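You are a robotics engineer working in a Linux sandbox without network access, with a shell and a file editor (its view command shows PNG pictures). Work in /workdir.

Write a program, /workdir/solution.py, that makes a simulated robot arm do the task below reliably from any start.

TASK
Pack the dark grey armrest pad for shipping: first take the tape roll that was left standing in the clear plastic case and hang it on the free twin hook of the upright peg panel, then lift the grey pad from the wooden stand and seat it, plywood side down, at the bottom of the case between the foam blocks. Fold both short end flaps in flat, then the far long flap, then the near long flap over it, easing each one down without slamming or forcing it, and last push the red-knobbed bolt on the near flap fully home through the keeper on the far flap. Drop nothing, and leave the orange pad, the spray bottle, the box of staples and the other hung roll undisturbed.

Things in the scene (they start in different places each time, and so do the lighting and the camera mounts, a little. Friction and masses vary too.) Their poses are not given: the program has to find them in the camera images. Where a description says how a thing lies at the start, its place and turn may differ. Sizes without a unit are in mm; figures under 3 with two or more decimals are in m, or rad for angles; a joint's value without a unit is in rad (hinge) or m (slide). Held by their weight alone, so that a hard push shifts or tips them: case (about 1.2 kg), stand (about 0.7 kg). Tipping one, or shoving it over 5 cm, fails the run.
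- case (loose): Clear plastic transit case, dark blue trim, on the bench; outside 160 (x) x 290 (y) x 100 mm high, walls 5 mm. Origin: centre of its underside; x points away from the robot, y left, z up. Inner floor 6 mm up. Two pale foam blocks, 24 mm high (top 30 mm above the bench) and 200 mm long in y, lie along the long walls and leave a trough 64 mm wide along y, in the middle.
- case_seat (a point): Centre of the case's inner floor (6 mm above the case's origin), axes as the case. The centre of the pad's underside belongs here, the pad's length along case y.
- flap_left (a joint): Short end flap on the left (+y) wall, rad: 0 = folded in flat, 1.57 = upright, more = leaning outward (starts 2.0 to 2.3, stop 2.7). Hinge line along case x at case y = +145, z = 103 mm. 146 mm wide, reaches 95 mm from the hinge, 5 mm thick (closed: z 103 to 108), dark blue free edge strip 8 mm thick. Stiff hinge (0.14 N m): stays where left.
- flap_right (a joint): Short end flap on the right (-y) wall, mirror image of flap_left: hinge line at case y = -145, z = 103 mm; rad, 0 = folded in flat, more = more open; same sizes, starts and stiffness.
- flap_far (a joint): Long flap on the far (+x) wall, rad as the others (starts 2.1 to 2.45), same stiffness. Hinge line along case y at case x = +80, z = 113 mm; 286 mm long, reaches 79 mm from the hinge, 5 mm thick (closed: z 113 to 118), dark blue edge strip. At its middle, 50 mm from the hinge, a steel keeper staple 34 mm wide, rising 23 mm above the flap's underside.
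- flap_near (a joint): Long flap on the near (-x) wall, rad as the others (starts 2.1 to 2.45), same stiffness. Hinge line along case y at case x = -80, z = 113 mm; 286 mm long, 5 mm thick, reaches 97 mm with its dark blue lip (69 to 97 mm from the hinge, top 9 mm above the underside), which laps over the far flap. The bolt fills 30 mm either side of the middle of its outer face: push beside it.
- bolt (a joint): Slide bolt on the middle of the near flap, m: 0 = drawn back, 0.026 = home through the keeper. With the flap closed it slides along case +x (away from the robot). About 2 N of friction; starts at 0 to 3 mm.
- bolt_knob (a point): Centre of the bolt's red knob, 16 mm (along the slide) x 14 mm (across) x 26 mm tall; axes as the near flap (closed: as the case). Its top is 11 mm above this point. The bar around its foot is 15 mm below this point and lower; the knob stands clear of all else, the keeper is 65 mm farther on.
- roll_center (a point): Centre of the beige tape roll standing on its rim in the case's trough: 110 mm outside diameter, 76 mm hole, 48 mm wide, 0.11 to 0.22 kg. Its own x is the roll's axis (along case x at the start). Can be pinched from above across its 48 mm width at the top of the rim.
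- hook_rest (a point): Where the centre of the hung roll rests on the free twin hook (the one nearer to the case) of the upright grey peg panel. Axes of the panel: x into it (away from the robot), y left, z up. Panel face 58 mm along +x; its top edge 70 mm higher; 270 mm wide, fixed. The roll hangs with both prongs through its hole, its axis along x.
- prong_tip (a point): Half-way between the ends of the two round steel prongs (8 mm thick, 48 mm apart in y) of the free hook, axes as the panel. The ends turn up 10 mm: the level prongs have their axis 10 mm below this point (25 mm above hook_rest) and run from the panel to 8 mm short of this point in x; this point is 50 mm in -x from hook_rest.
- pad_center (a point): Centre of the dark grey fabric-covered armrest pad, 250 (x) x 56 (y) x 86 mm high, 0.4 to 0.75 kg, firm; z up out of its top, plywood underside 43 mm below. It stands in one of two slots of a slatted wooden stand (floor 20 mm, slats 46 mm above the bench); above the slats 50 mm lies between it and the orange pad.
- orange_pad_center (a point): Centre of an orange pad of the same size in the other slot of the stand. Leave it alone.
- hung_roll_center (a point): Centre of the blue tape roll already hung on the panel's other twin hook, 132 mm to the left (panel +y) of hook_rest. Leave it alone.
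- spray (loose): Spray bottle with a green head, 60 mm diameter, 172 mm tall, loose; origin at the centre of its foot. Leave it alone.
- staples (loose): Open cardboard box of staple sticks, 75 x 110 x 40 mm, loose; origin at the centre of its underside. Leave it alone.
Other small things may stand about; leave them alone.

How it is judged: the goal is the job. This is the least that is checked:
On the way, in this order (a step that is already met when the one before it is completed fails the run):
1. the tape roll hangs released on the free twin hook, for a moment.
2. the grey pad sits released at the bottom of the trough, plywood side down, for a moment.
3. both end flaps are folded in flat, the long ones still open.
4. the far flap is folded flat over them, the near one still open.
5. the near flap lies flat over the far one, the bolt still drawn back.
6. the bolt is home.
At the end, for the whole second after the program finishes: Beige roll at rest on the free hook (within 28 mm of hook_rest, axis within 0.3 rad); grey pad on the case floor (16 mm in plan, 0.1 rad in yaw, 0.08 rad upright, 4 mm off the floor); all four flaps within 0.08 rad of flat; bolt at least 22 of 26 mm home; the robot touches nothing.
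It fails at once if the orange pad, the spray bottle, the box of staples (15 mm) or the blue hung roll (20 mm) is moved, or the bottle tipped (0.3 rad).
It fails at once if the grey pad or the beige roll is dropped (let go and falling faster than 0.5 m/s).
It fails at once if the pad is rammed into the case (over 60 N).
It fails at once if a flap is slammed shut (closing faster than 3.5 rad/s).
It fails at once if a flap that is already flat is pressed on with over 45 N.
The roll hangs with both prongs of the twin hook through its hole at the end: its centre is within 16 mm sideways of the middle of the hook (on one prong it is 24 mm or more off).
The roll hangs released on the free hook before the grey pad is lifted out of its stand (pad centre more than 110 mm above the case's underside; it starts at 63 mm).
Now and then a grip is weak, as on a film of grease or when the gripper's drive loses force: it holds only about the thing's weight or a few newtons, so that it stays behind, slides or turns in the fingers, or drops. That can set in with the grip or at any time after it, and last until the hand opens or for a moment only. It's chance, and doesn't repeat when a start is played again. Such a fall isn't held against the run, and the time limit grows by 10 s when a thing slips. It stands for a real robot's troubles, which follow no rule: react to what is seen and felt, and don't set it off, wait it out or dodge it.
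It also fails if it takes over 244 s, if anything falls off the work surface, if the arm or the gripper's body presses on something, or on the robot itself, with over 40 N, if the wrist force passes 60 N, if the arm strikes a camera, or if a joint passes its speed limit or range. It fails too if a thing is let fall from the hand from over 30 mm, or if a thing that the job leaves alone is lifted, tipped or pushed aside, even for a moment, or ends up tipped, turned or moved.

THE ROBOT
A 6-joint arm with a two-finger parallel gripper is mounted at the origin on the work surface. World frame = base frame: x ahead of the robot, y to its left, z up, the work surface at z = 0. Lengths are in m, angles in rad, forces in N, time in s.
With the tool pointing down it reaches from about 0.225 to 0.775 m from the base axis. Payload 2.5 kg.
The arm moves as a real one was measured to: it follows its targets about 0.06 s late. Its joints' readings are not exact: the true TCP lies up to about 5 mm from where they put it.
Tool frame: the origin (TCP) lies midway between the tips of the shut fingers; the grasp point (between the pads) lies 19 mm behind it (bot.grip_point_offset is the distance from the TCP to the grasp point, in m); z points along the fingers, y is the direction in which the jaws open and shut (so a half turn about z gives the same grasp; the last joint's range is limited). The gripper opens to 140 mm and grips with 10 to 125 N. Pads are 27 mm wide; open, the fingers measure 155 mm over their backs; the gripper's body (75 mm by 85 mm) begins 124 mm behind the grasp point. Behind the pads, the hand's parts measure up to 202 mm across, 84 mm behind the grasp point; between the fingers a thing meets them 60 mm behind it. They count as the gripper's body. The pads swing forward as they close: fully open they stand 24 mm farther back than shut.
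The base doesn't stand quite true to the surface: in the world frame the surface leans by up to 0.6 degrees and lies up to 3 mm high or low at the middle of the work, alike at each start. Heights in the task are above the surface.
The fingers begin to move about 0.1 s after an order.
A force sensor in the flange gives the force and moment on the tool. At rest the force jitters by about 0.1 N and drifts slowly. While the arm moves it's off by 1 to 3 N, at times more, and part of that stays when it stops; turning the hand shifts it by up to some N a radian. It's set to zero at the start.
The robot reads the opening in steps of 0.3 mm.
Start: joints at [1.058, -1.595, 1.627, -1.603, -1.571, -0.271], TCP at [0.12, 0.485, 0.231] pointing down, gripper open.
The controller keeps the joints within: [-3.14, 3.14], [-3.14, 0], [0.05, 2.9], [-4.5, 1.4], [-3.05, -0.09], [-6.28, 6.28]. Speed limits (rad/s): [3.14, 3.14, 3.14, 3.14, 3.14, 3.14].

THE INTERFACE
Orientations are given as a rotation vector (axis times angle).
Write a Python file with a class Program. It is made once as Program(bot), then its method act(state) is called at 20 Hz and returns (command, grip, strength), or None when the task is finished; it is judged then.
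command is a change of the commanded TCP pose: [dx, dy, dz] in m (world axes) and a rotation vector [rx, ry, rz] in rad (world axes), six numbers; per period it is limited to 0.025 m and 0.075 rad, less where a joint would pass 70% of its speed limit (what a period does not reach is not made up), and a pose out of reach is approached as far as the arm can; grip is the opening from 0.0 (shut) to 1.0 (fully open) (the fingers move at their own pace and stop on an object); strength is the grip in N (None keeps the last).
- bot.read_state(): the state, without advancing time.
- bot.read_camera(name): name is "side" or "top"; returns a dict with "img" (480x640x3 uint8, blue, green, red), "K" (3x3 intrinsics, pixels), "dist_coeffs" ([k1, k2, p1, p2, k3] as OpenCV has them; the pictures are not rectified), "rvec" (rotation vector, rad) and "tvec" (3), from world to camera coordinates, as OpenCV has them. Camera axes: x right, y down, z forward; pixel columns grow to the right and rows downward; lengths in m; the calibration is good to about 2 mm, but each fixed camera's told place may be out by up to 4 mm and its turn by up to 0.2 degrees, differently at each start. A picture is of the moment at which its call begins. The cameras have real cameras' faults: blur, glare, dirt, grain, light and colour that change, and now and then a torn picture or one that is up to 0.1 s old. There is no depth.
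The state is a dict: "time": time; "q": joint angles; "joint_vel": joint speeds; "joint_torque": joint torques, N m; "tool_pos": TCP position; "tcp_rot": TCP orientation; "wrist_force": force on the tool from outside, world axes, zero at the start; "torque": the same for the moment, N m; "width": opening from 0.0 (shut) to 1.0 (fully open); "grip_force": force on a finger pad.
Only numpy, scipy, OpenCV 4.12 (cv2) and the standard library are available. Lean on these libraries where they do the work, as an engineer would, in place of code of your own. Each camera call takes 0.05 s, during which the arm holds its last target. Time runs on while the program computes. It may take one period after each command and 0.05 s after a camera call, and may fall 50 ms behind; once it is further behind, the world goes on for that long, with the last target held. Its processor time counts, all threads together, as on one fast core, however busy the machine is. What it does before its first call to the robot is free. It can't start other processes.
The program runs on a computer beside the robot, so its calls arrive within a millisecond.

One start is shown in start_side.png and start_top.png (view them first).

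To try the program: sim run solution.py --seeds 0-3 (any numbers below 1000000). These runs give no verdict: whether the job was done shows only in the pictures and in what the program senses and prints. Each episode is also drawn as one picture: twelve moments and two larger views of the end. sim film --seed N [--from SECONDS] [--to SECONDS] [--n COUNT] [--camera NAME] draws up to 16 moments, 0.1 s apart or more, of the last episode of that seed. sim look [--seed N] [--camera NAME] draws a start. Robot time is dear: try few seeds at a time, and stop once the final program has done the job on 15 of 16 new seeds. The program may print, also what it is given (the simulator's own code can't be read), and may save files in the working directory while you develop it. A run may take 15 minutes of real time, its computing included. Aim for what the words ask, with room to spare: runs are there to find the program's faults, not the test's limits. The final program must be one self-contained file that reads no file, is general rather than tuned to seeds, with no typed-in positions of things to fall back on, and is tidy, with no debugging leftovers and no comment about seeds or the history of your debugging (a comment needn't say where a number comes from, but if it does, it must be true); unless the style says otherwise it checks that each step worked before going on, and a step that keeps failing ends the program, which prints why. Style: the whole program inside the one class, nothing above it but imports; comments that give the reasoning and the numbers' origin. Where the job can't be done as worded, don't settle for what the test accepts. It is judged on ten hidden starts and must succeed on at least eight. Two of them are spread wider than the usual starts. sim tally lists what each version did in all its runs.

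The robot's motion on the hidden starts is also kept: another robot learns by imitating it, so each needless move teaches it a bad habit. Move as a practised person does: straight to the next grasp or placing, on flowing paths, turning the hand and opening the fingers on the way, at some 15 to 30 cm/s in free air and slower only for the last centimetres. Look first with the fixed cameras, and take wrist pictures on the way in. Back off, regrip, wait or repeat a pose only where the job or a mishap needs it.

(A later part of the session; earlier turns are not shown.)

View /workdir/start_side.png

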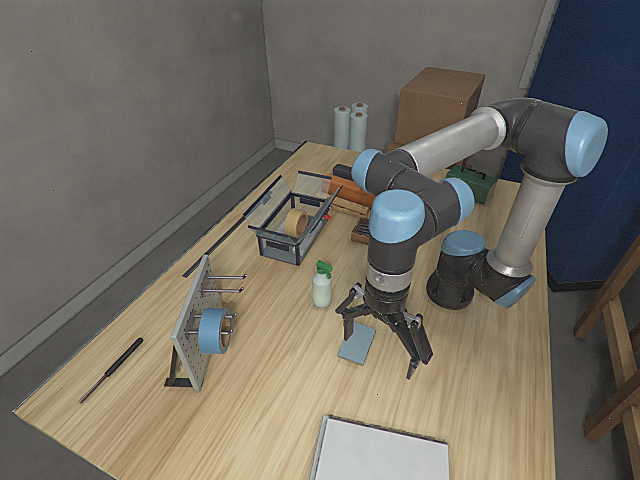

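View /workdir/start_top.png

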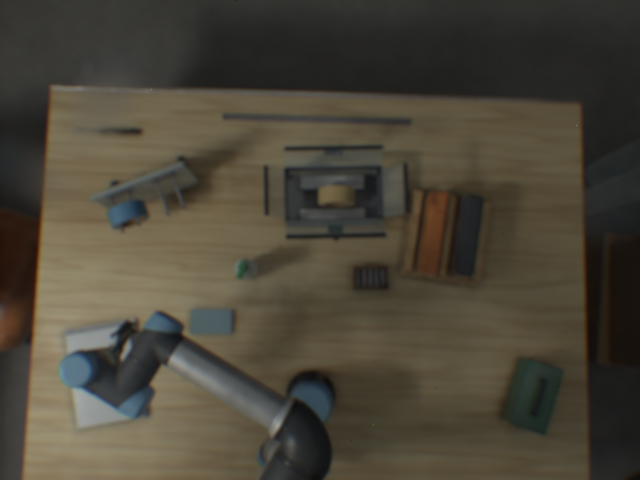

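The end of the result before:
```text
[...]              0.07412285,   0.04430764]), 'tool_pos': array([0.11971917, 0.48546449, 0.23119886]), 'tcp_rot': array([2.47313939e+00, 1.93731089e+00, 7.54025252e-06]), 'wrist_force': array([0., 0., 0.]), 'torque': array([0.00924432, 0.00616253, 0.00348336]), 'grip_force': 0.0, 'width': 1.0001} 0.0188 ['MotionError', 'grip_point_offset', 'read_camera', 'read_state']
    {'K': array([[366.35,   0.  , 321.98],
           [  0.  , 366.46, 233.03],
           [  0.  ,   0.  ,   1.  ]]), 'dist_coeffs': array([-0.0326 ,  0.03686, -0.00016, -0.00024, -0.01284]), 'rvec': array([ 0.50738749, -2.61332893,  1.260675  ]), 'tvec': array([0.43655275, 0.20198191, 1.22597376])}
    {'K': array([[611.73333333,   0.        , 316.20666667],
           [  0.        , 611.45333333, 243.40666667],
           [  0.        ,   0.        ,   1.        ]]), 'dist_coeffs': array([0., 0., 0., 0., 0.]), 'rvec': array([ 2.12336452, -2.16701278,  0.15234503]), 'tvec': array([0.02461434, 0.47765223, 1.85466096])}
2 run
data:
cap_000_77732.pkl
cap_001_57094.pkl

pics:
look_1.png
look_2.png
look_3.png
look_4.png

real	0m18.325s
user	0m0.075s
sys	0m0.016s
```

```bash
cd /workdir; sed -i '/print(/d' capture.py; cat capture.py; time sim run capture.py --seeds 2-23 | grep -v peaks | tail -30; ls data pics
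```

```text
import numpy as np, pickle, os, time
class Program:
    def __init__(s, bot):
        s.bot=bot
        d={'state':bot.read_state(),'off':bot.grip_point_offset,'side':[],'top':[]}
        for i in range(3):
            for n in ('side','top'):
                d[n].append(bot.read_camera(n))
        k=len([f for f in os.listdir('/workdir/data') if f.startswith('cap')])
        pickle.dump(d,open('/workdir/data/cap_%03d_%d.pkl'%(k,time.time_ns()%100000),'wb'))
    def act(s,state): return None
seed 2: ran (1.6 s)
seed 3: ran (1.6 s)
seed 4: ran (1.6 s)
seed 5: ran (1.6 s)
seed 6: ran (1.6 s)
seed 7: ran (1.6 s)
seed 8: ran (1.6 s)
seed 9: ran (1.6 s)
seed 10: ran (1.6 s)
seed 11: ran (1.6 s)
seed 12: ran (1.6 s)
seed 13: ran (1.6 s)
seed 14: ran (1.6 s)
seed 15: ran (1.6 s)
seed 16: ran (1.6 s)
seed 17: ran (1.6 s)
seed 18: ran (1.6 s)
seed 19: ran (1.6 s)
seed 20: ran (1.6 s)
seed 21: ran (1.6 s)
seed 22: ran (1.6 s)
seed 23: ran (1.6 s)
22 run
data:
cap_000_77732.pkl
cap_001_57094.pkl
cap_002_44335.pkl
cap_003_4774.pkl
cap_004_54618.pkl
cap_005_88669.pkl
cap_006_7312.pkl
cap_007_12734.pkl
cap_008_61584.pkl
cap_009_83064.pkl
cap_010_48732.pkl
cap_011_14069.pkl
cap_012_8442.pkl
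cap_013_93522.pkl
cap_014_3622.pkl
cap_015_77844.pkl
cap_016_73623.pkl
cap_017_62930.pkl
cap_018_51931.pkl
cap_019_79358.pkl
cap_020_78995.pkl
cap_021_96254.pkl
cap_022_46387.pkl
cap_023_44189.pkl

pics:
look_1.png
look_2.png
look_3.png
look_4.png

real	2m9.759s
user	0m0.105s
sys	0m0.021s
```

```bash
cd /workdir; mkdir -p dev; cat > dev/common.py <<'E'
import pickle,glob,cv2,numpy as np
def load(i): return pickle.load(open(sorted(glob.glob('/workdir/data/cap_%03d_*'%i))[0],'rb'))
def proj(c,P):
    return cv2.projectPoints(np.asarray(P,float).reshape(-1,3),c['rvec'],c['tvec'],c['K'],c['dist_coeffs'])[0].reshape(-1,2)
def ray(c,uv):
    R=cv2.Rodrigues(c['rvec'])[0]; o=-R.T@c['tvec']
    n=cv2.undistortPoints(np.array(uv,float).reshape(-1,1,2),c['K'],c['dist_coeffs']).reshape(-1,2)
    d=np.c_[n,np.ones(len(n))]@R
    return o,d
def onz(c,uv,z):
    o,d=ray(c,uv); return o+d*((z-o[2])/d[:,2])[:,None]
def tri(c1,u1,c2,u2):
    A=np.zeros((3,3));b=np.zeros(3);L=[]
    for c,u in((c1,u1),(c2,u2)):
        o,d=ray(c,u);d=d[0]/np.linalg.norm(d[0]);M=np.eye(3)-np.outer(d,d);A+=M;b+=M@o;L.append((M,o))
    p=np.linalg.solve(A,b);return p,np.linalg.norm(L[0][0]@(p-L[0][1]))*2
def grid(ims,n):
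    while len(ims)%n: ims.append(np.zeros_like(ims[0]))
    return np.vstack([np.hstack(ims[i:i+n]) for i in range(0,len(ims),n)])
E
cd dev; python3 -c "
from common import *
T=[];S=[]
for i in range(24):
    d=load(i);T.append(d['top'][0]['img'][90:340,50:550]);S.append(d['side'][0]['img'][150:440,130:420])
    if i<4: print([ray(d[n][0],[320,240])[0] for n in('side','top')])
cv2.imwrite('/tmp/T.png',grid(T,4));cv2.imwrite('/tmp/S.png',grid(S,6))
"
```

View /tmp/T.png

View /tmp/S.png

```text
[array([0.05654531, 0.91820087, 0.9138681 ]), array([0.22148187, 0.00298541, 1.88165546])]
[array([0.05592181, 0.93273569, 0.92804286]), array([0.20623536, 0.01279983, 1.9041607 ])]
[array([0.03613965, 0.94013803, 0.91342988]), array([0.2291311 , 0.0137882 , 1.90878525])]
[array([0.05143924, 0.93543184, 0.94940461]), array([0.21588188, 0.03071116, 1.9073297 ])]
```

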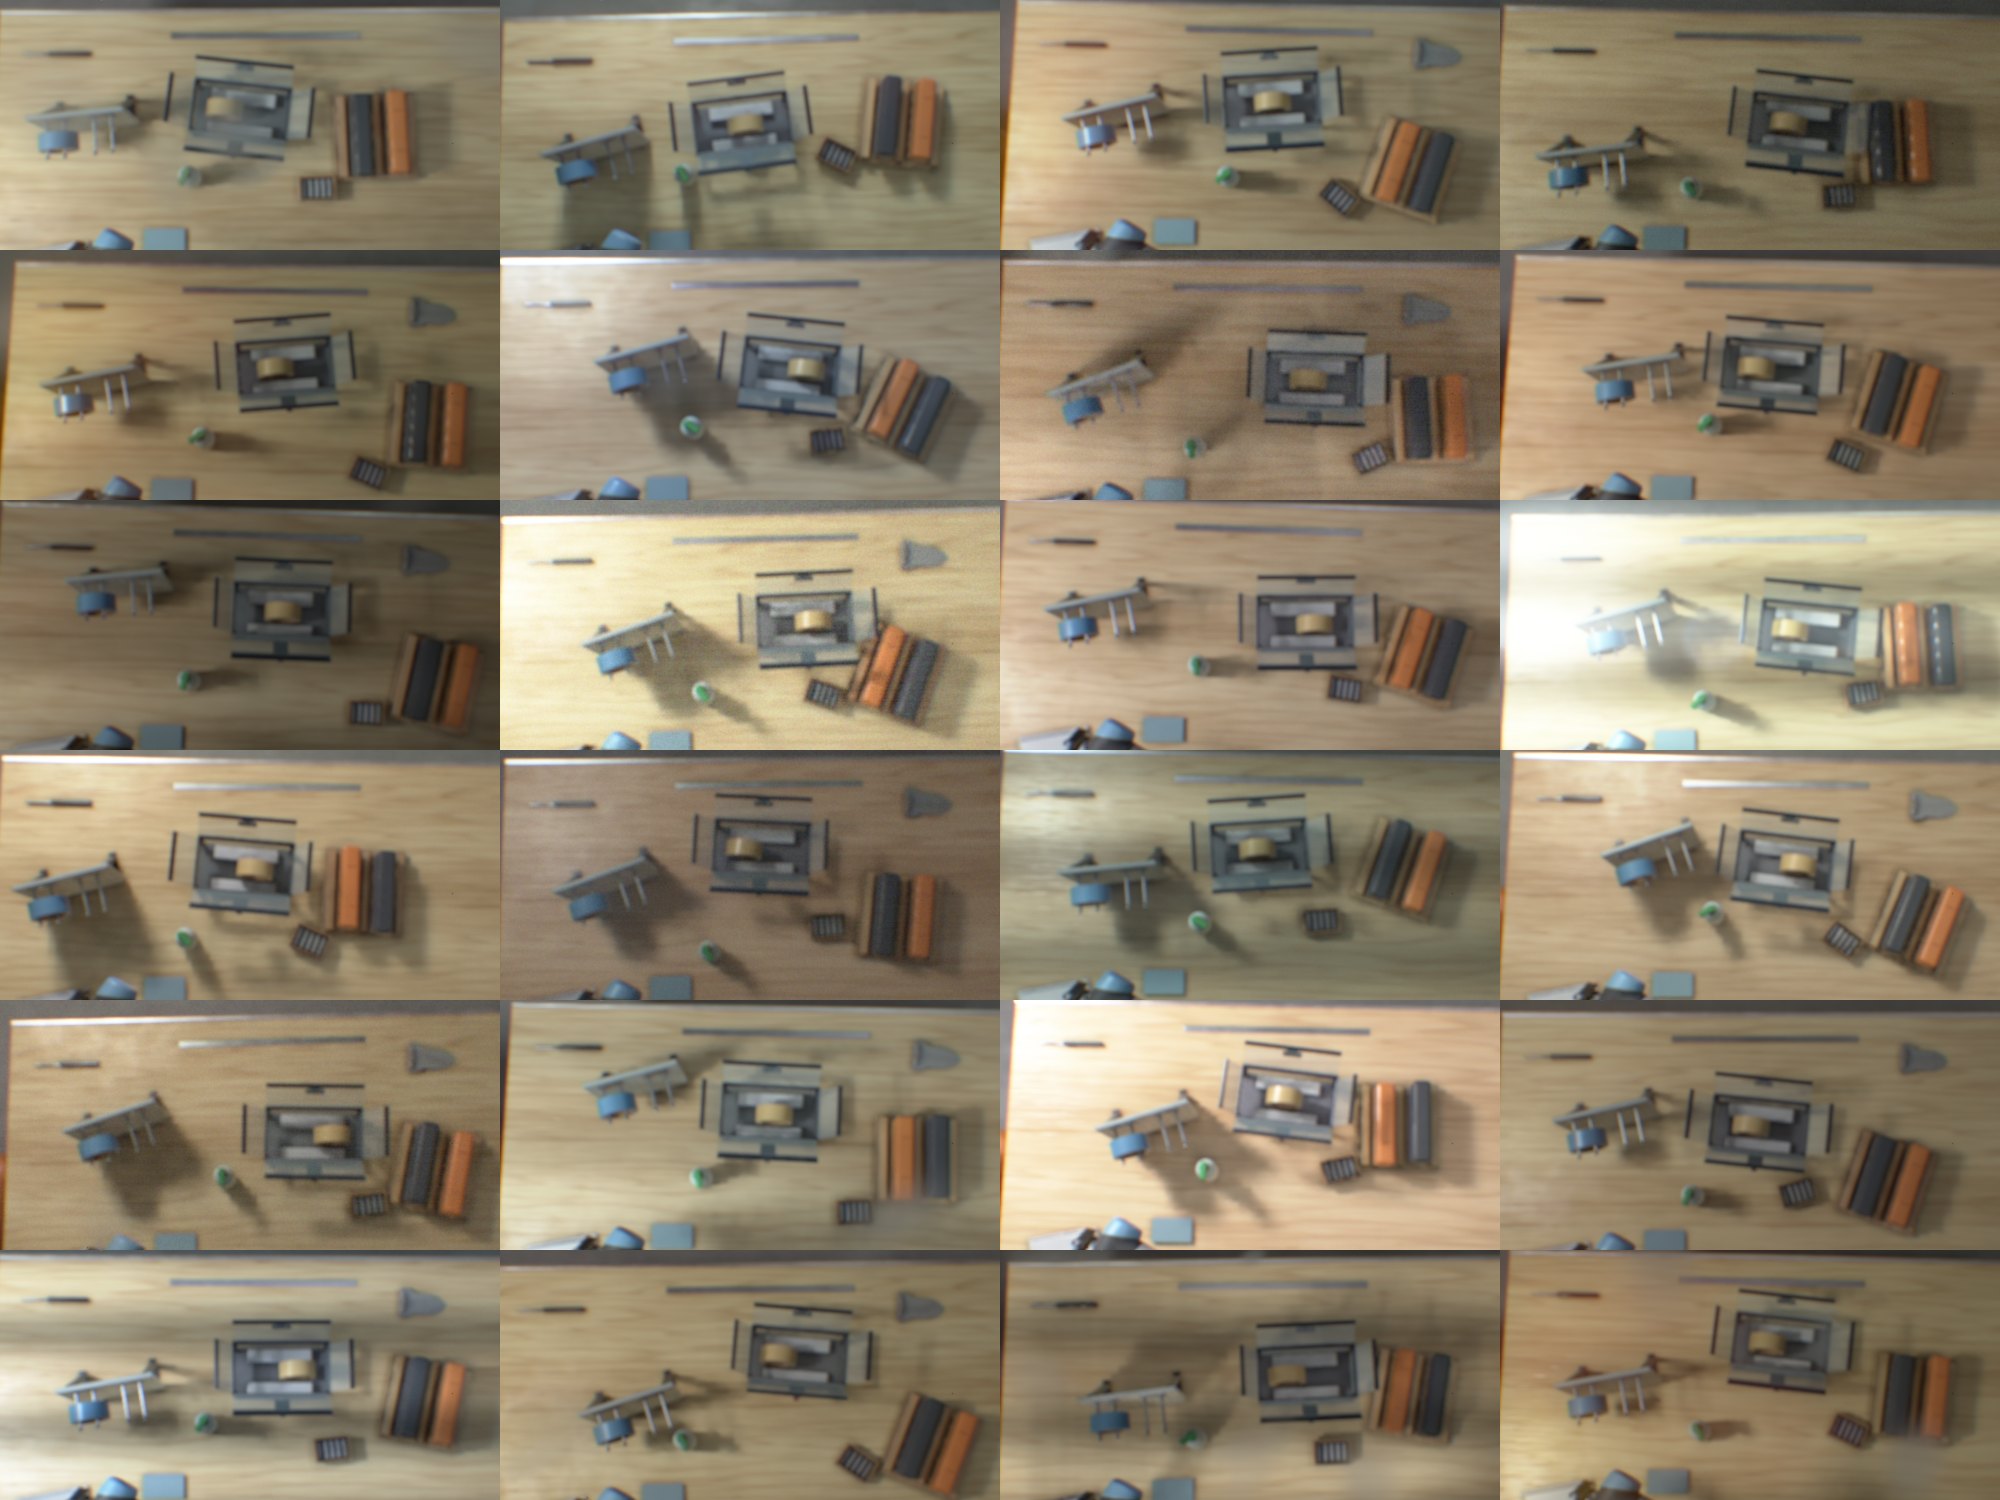

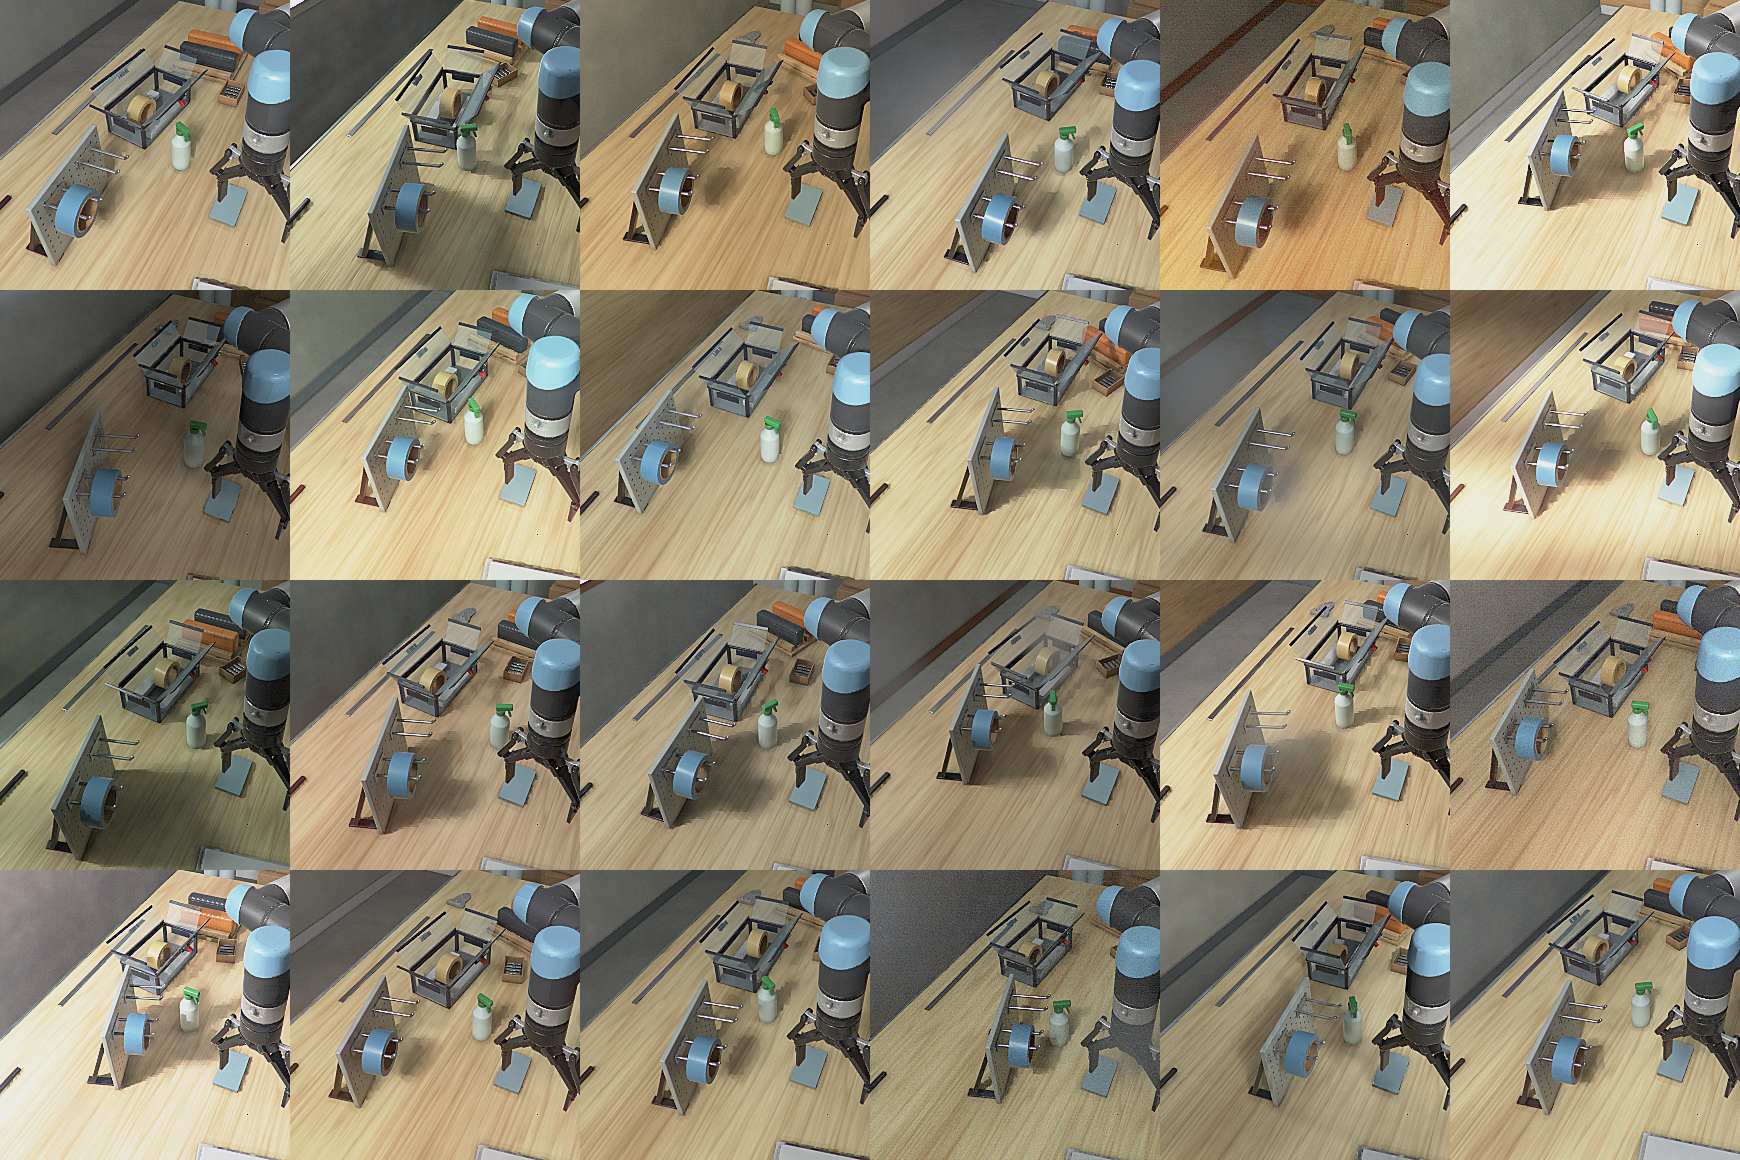

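```bash
cd /workdir/dev; sim look --seed 0 --camera xyz; python3 -c "
from common import *
def av(d,n): return np.mean([c['img'] for c in d[n]],0).astype(np.uint8)
def z(im,x,y,w,h,f): return cv2.resize(im[y:y+h,x:x+w],None,fx=f,fy=f,interpolation=cv2.INTER_CUBIC)
d=load(0);e=load(14)
cv2.imwrite('/tmp/a.png',np.hstack([z(av(d,'side'),215,175,140,130,7),z(av(e,'side'),215,175,140,130,7)]))
cv2.imwrite('/tmp/b.png',np.hstack([z(av(d,'side'),145,270,125,150,7),z(av(e,'side'),165,265,125,150,7)]))
cv2.imwrite('/tmp/c.png',np.hstack([z(av(d,'side'),330,270,120,130,7),z(av(e,'side'),330,270,120,130,7)]))
"
```

View /tmp/a.png

View /tmp/b.png

View /tmp/c.png

```text
refused: cameras: side, top
```

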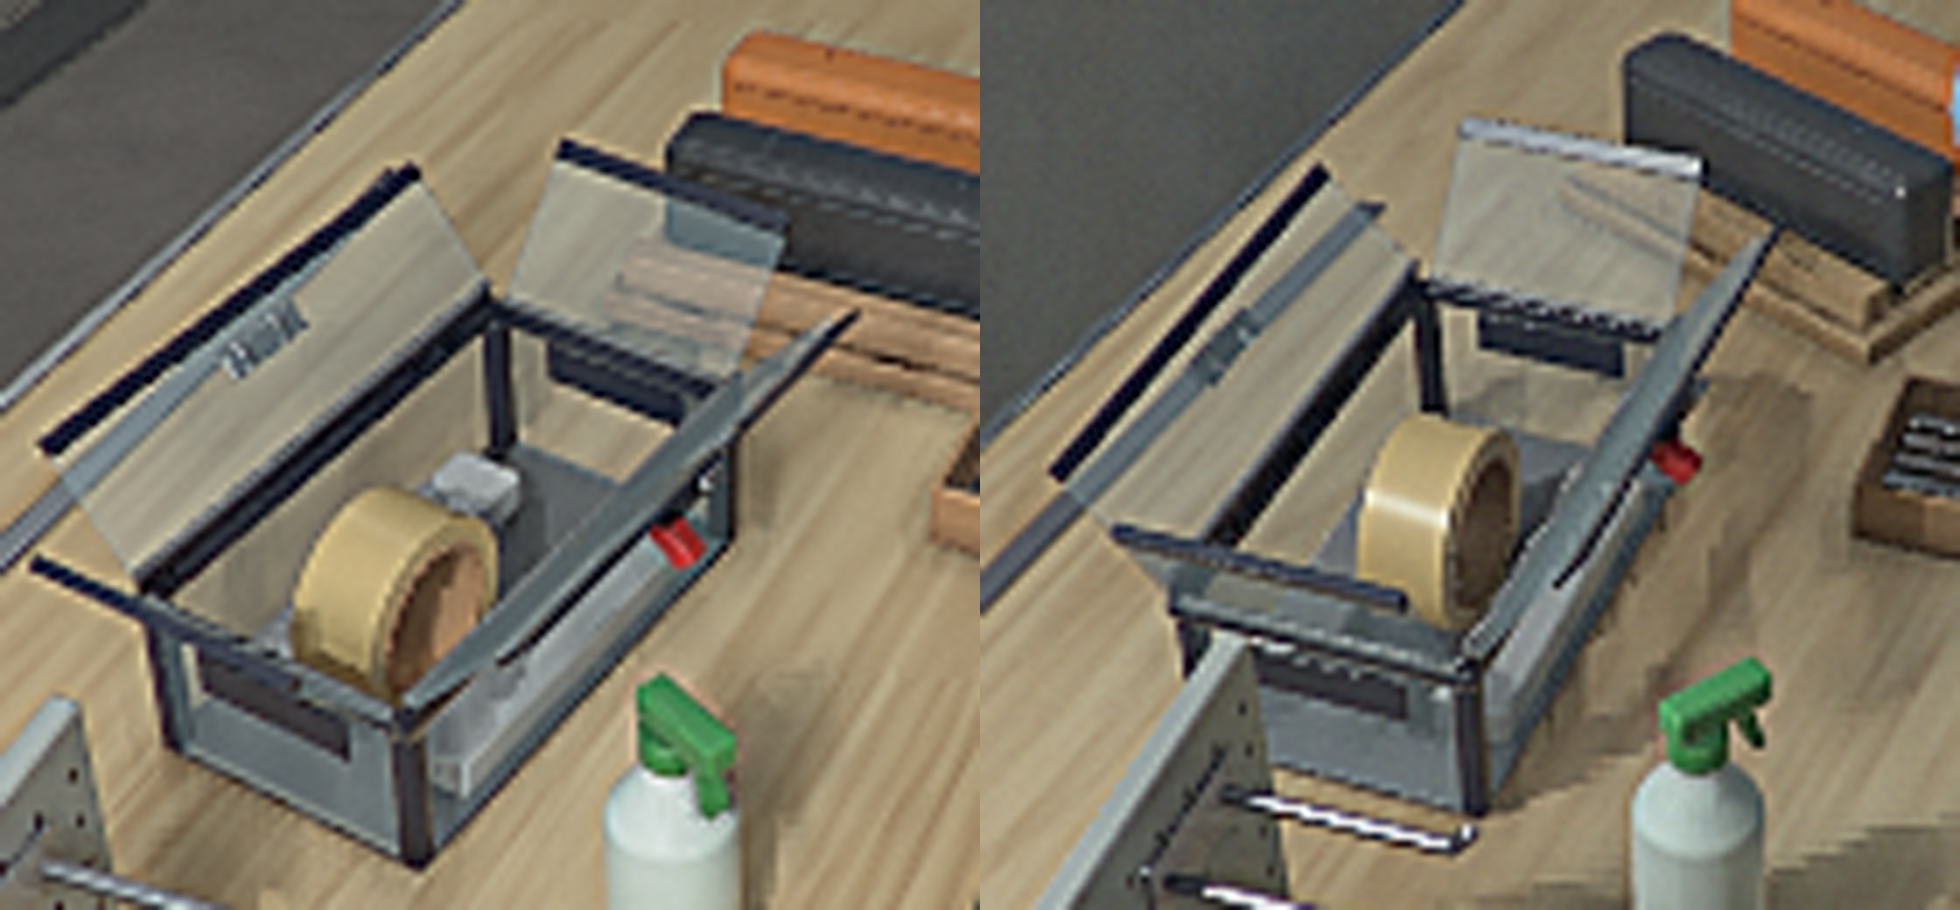

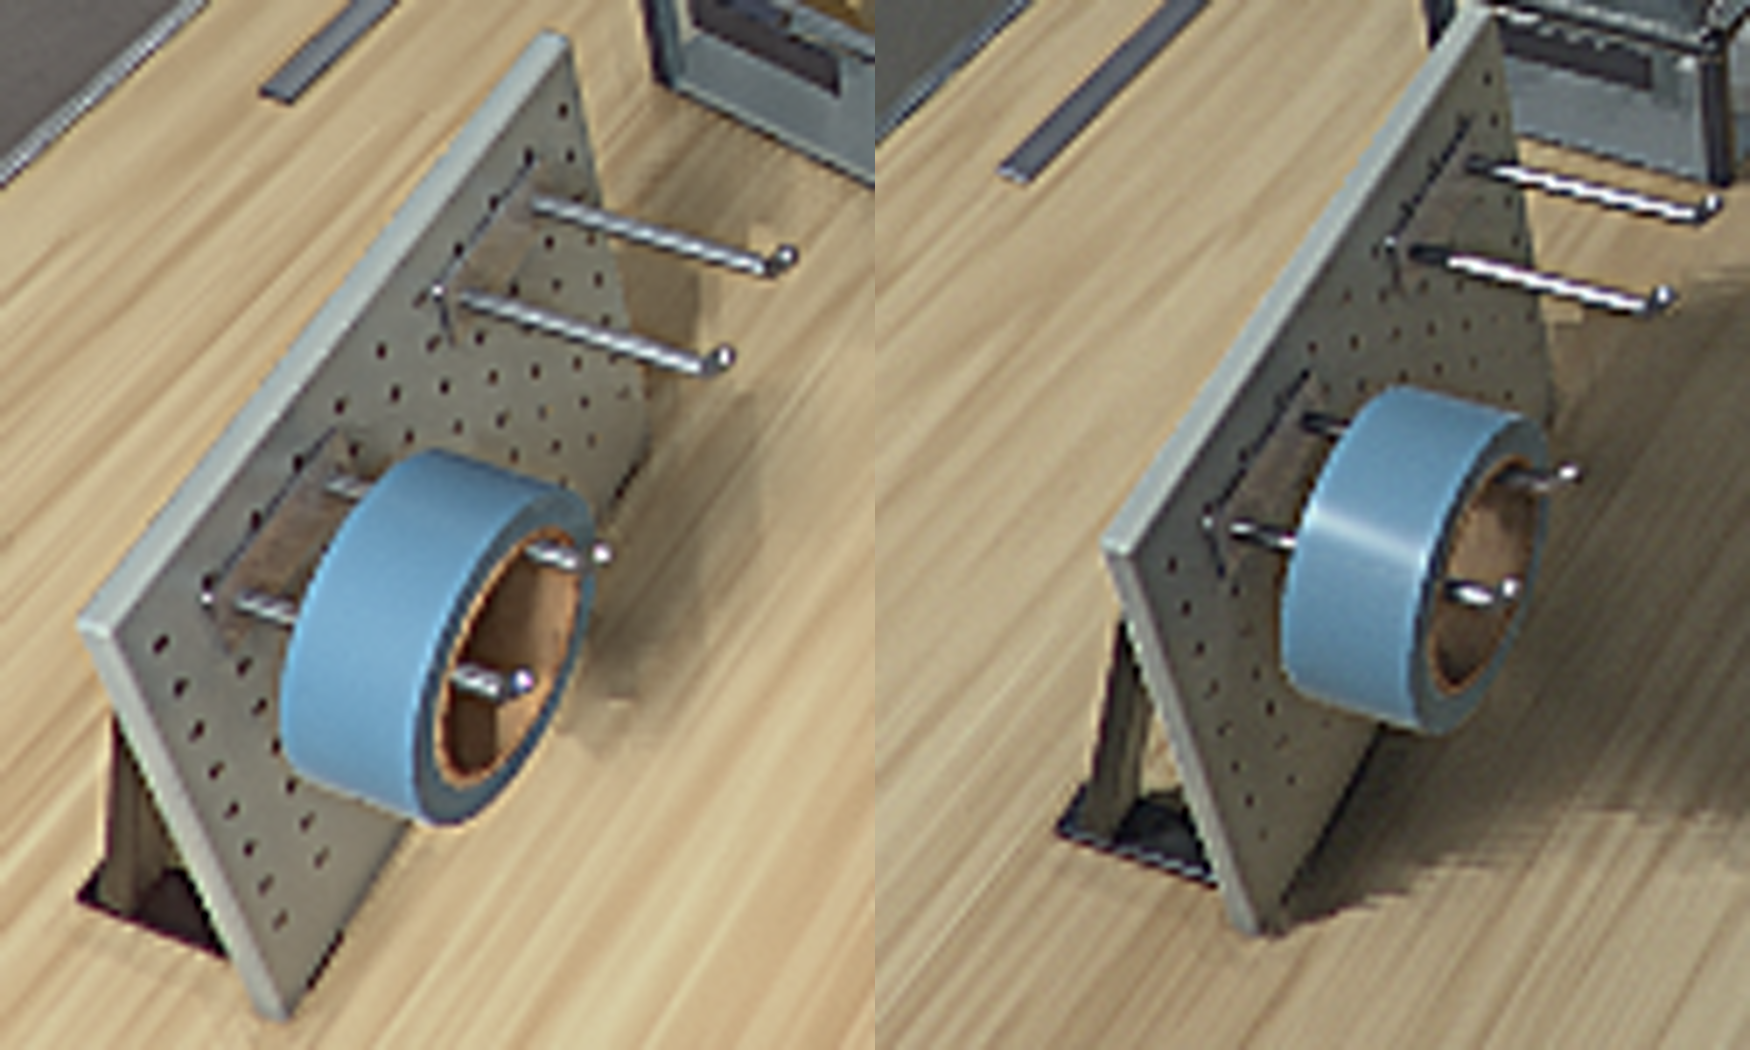

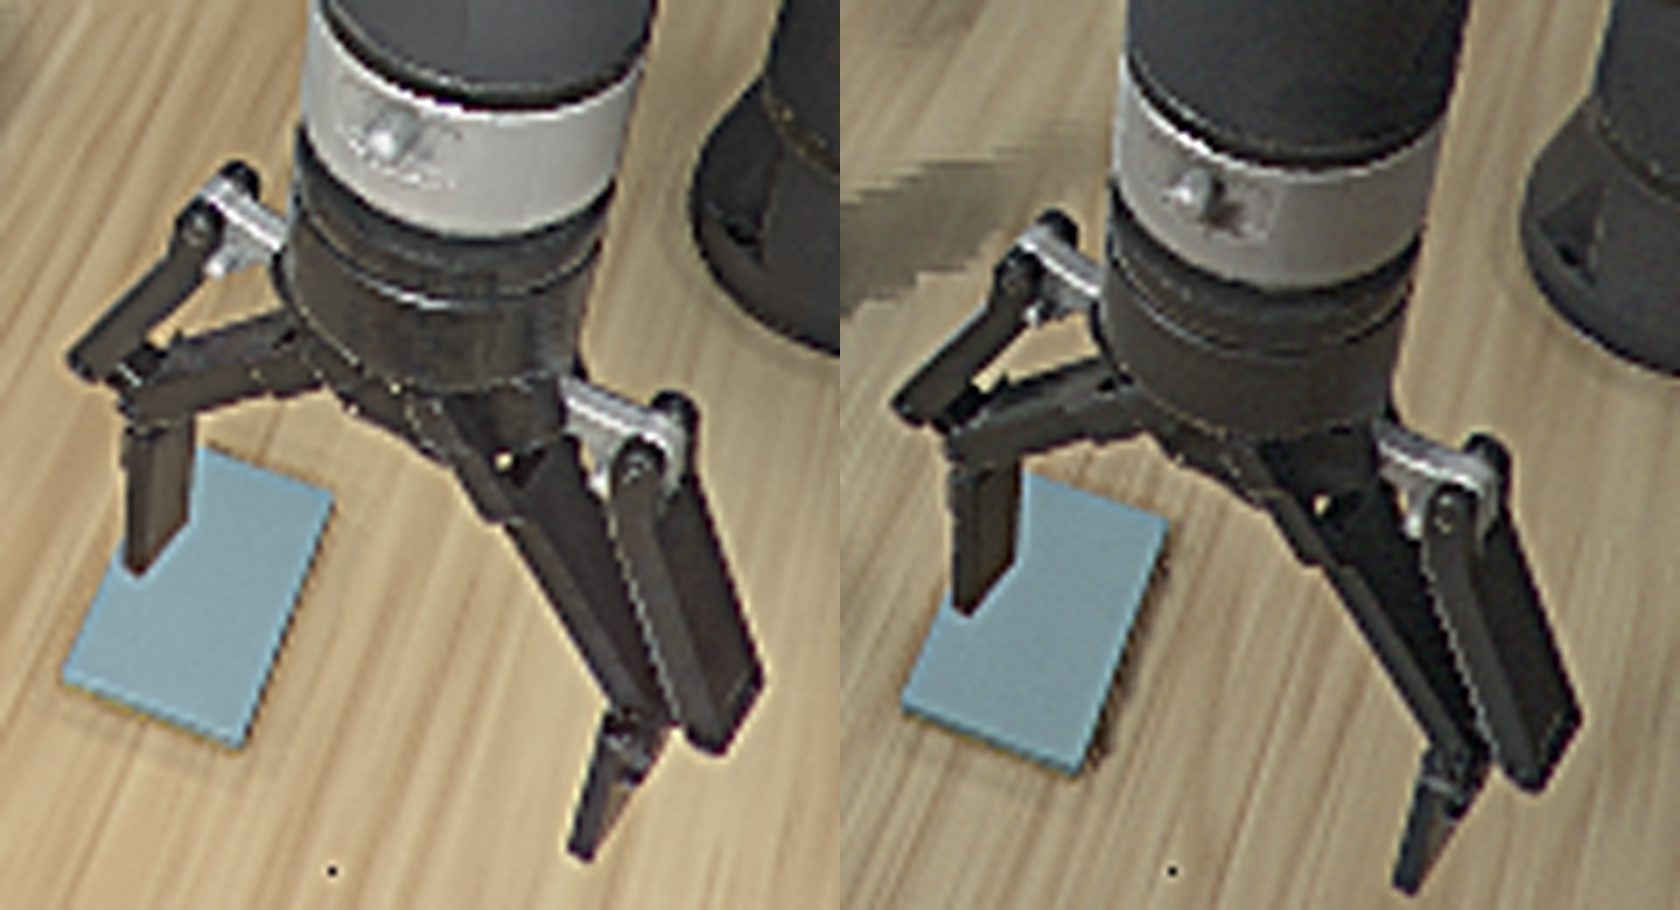

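```bash
cd /workdir/dev; python3 -c "
from common import *
def z(im,x,y,w,h,f): return cv2.resize(im[y:y+h,x:x+w],None,fx=f,fy=f,interpolation=cv2.INTER_CUBIC)
L=[]
for i in (0,3,6,9,11,22):
    d=load(i);im=np.mean([c['img'] for c in d['top']],0);im=np.clip(im*150/np.median(im[130:320,60:530]),0,255).astype(np.uint8) if i!=11 else im.astype(np.uint8)
    L.append(z(im,60,130,480,190,2))
cv2.imwrite('/tmp/a.png',grid(L,2))
for i in range(24):
    d=load(i);print(i,[[round(float(np.std(d[n][k]['img'].astype(float)-d[n][(k+1)%3]['img'])),1) for k in range(3)] for n in ('side','top')], np.median(d['top'][0]['img'][130:320,60:530],(0,1)))
"
```

View /tmp/a.png

```text
0 [[2.8, 2.9, 2.8], [0.5, 0.5, 0.5]] [106. 128. 137.]
1 [[3.7, 3.6, 4.5], [2.4, 0.8, 3.0]] [110. 134. 140.]
2 [[4.0, 4.0, 4.0], [6.6, 6.7, 1.1]] [ 99. 122. 132.]
3 [[3.1, 3.0, 2.9], [4.2, 4.4, 3.8]] [ 79. 103. 113.]
4 [[13.3, 13.4, 13.6], [3.4, 3.5, 5.7]] [ 80. 105. 116.]
5 [[6.1, 5.8, 6.1], [1.9, 1.9, 0.5]] [119. 134. 142.]
6 [[5.7, 5.5, 8.0], [6.4, 4.4, 7.0]] [ 93. 112. 129.]
7 [[3.9, 3.8, 4.7], [5.4, 5.3, 1.1]] [ 95. 120. 141.]
8 [[3.2, 3.2, 3.2], [4.1, 4.1, 6.7]] [66. 81. 90.]
9 [[3.1, 3.1, 3.1], [7.8, 5.9, 5.8]] [147. 185. 201.]
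10 [[7.1, 6.9, 11.0], [0.9, 2.3, 2.3]] [116. 137. 155.]
11 [[19.5, 18.7, 31.0], [19.5, 19.4, 31.3]] [166. 197. 203.]
12 [[8.5, 8.6, 12.5], [1.0, 2.5, 2.5]] [108. 137. 155.]
13 [[3.0, 3.0, 3.0], [6.4, 6.5, 2.7]] [ 84. 101. 116.]
14 [[4.4, 4.4, 4.6], [10.8, 11.8, 18.8]] [ 95. 115. 118.]
15 [[3.8, 3.5, 4.2], [5.8, 5.0, 1.2]] [118. 146. 165.]
16 [[4.7, 4.7, 4.7], [2.9, 2.9, 2.8]] [101. 129. 146.]
17 [[14.1, 13.9, 14.3], [4.3, 3.4, 6.2]] [112. 135. 144.]
18 [[4.7, 4.7, 4.7], [6.7, 3.5, 3.4]] [152. 182. 211.]
19 [[2.8, 3.1, 3.1], [3.6, 6.1, 2.6]] [ 86. 109. 122.]
20 [[2.9, 2.9, 2.9], [20.5, 17.5, 32.5]] [124. 144. 151.]
21 [[13.0, 13.1, 13.0], [2.5, 1.0, 3.0]] [ 97. 124. 138.]
22 [[2.9, 2.9, 3.1], [12.5, 12.7, 20.9]] [ 84. 104. 117.]
23 [[4.7, 4.7, 5.0], [3.9, 3.9, 0.6]] [ 86. 112. 126.]
```

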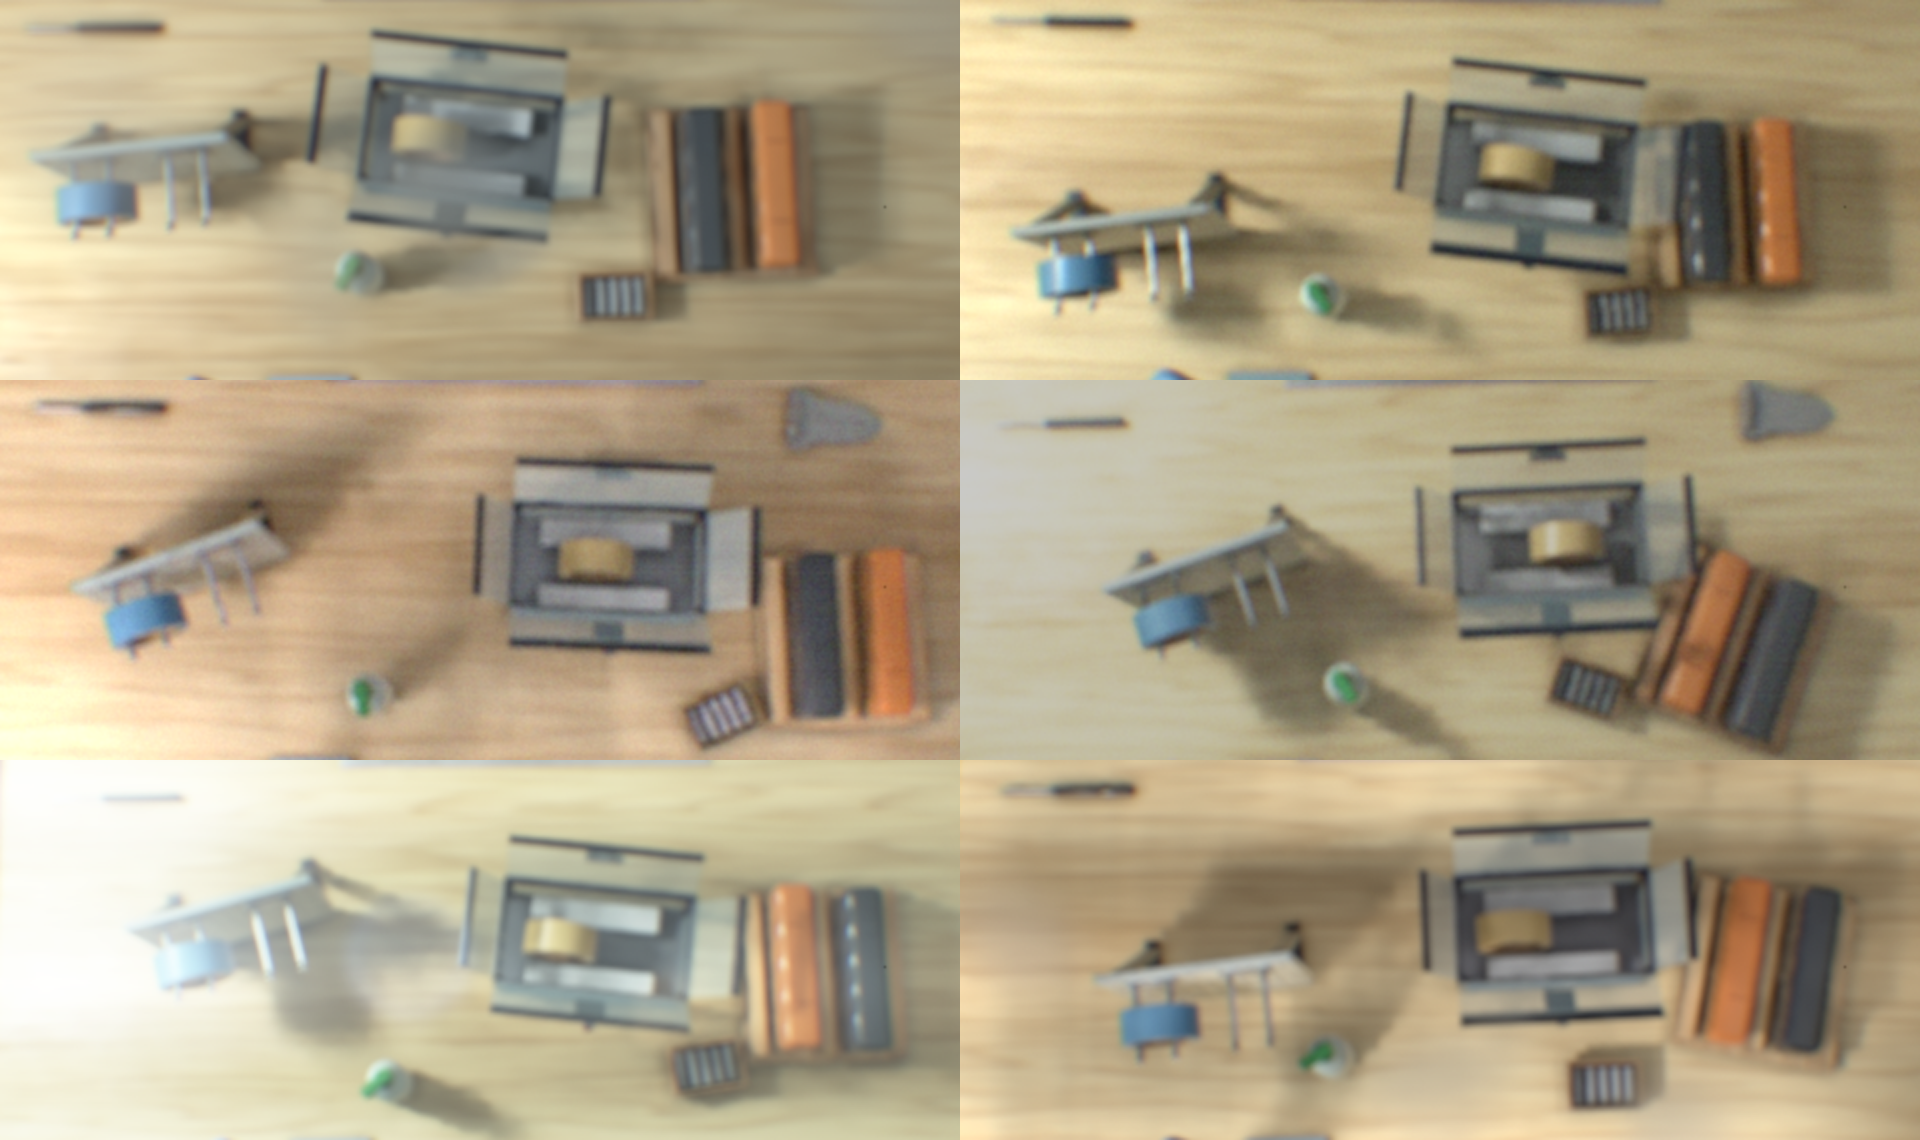

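```bash
cd /workdir/dev; cat > vis.py <<'E'
from common import *
from scipy.optimize import minimize
import time
class View:
    def __init__(s, shots):
        c=shots[0]; s.c=c
        img=np.mean([k['img'] for k in shots],0,dtype=np.float32)
        if c['dist_coeffs'].any(): img=cv2.undistort(img,c['K'],c['dist_coeffs'])
        s.raw=img
        R=cv2.Rodrigues(c['rvec'])[0]
        s.P=c['K']@np.c_[R,c['tvec']]; s.eye=-R.T@c['tvec']
        g=np.stack(np.meshgrid(np.linspace(.25,.75,20),np.linspace(-.5,.5,40),[0.]),-1).reshape(1,-1,3)
        wood=np.median(s.sample(img,s.project(g))[0],0)
        s.img=cv2.GaussianBlur(img/wood,(0,0),0.7)
        l=np.log(s.img+.05)
        s.light=l.mean(2); s.blue=l[...,0]-l[...,2]; s.red=l[...,2]-l[...,1]
    def project(s,X):
        h=X@s.P[:,:3].T+s.P[:,3]; return h[...,:2]/h[...,2:]
    @staticmethod
    def sample(img,uv):
        m=uv.reshape(uv.shape[0],-1,2).astype(np.float32)
        return cv2.remap(img,m,None,cv2.INTER_LINEAR,borderMode=cv2.BORDER_REPLICATE).reshape(uv.shape[:-1]+img.shape[2:])
    def plan(s,img,z,box,step=.004):
        xs=np.arange(box[0],box[1],step);ys=np.arange(box[2],box[3],step)
        g=np.stack(np.meshgrid(xs,ys,[z],indexing='ij'),-1)[:,:,0]
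        return s.sample(img,s.project(g)),xs,ys
def locate(v,img,z,box,rects,half,yaws,step=.004):
    m,xs,ys=v.plan(img,z,box,step)
    n=int(half/step); k=np.arange(-n,n+1)*step; X,Y=np.meshgrid(k,k,indexing='ij')
    best=(-9,)
    for a in yaws:
        u=X*np.cos(a)+Y*np.sin(a); w=-X*np.sin(a)+Y*np.cos(a)
        T=np.zeros_like(X,np.float32)
        for cx,cy,sx,sy,val in rects:
            r=np.clip((sx/2-abs(u-cx))/step+.5,0,1)*np.clip((sy/2-abs(w-cy))/step+.5,0,1)
            T+=(val*r/r.sum()).astype(np.float32)
        r=cv2.filter2D(m,-1,T,borderType=cv2.BORDER_REPLICATE)
        _,mx,_,(j,i)=cv2.minMaxLoc(r)
        if mx>best[0]: best=(mx,xs[i],ys[j],a)
    return best
def frame(p,X):
    c,s=np.cos(p[2]),np.sin(p[2]); return np.asarray(X,float)@np.array([[c,s,0],[-s,c,0],[0,0,1]])+[p[0],p[1],0]
E
cat > t1.py <<'E'
from vis import *
A=[];B=[];C=[]
for i in range(0,24,2):
    d=load(i);v=View(d['top'])
    box=(.25,.8,-.65,.65)
    f=lambda m,k:np.clip(128+k*v.plan(m,.1,box)[0][::-1,::-1],0,255).astype(np.uint8)
    A+=[f(v.light,100),f(v.blue,200),f(v.red,300)]
cv2.imwrite('/tmp/a.png',grid(A,6))
d=load(0);c=d['side'][0]
b=onz(c,[[184.5,414.5]],0)[0];print(b)
for z in np.arange(.2,.32,.01): print(z,onz(c,[[159,360]],z)[0]-b)
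E
python3 t1.py
```

View /tmp/a.png

```text
[0.54554035 0.65656836 0.        ]
0.2 [ 0.02564202 -0.01377457  0.2       ]
0.21000000000000002 [ 0.01843288 -0.00991661  0.21      ]
0.22000000000000003 [ 0.01122375 -0.00605866  0.22      ]
0.23000000000000004 [ 0.00401462 -0.0022007   0.23      ]
0.24000000000000005 [-0.00319452  0.00165725  0.24      ]
0.25000000000000006 [-0.01040365  0.00551521  0.25      ]
0.26000000000000006 [-0.01761279  0.00937316  0.26      ]
0.2700000000000001 [-0.02482192  0.01323112  0.27      ]
0.2800000000000001 [-0.03203105  0.01708907  0.28      ]
0.2900000000000001 [-0.03924019  0.02094703  0.29      ]
0.3000000000000001 [-0.04644932  0.02480498  0.3       ]
0.3100000000000001 [-0.05365845  0.02866294  0.31      ]
```

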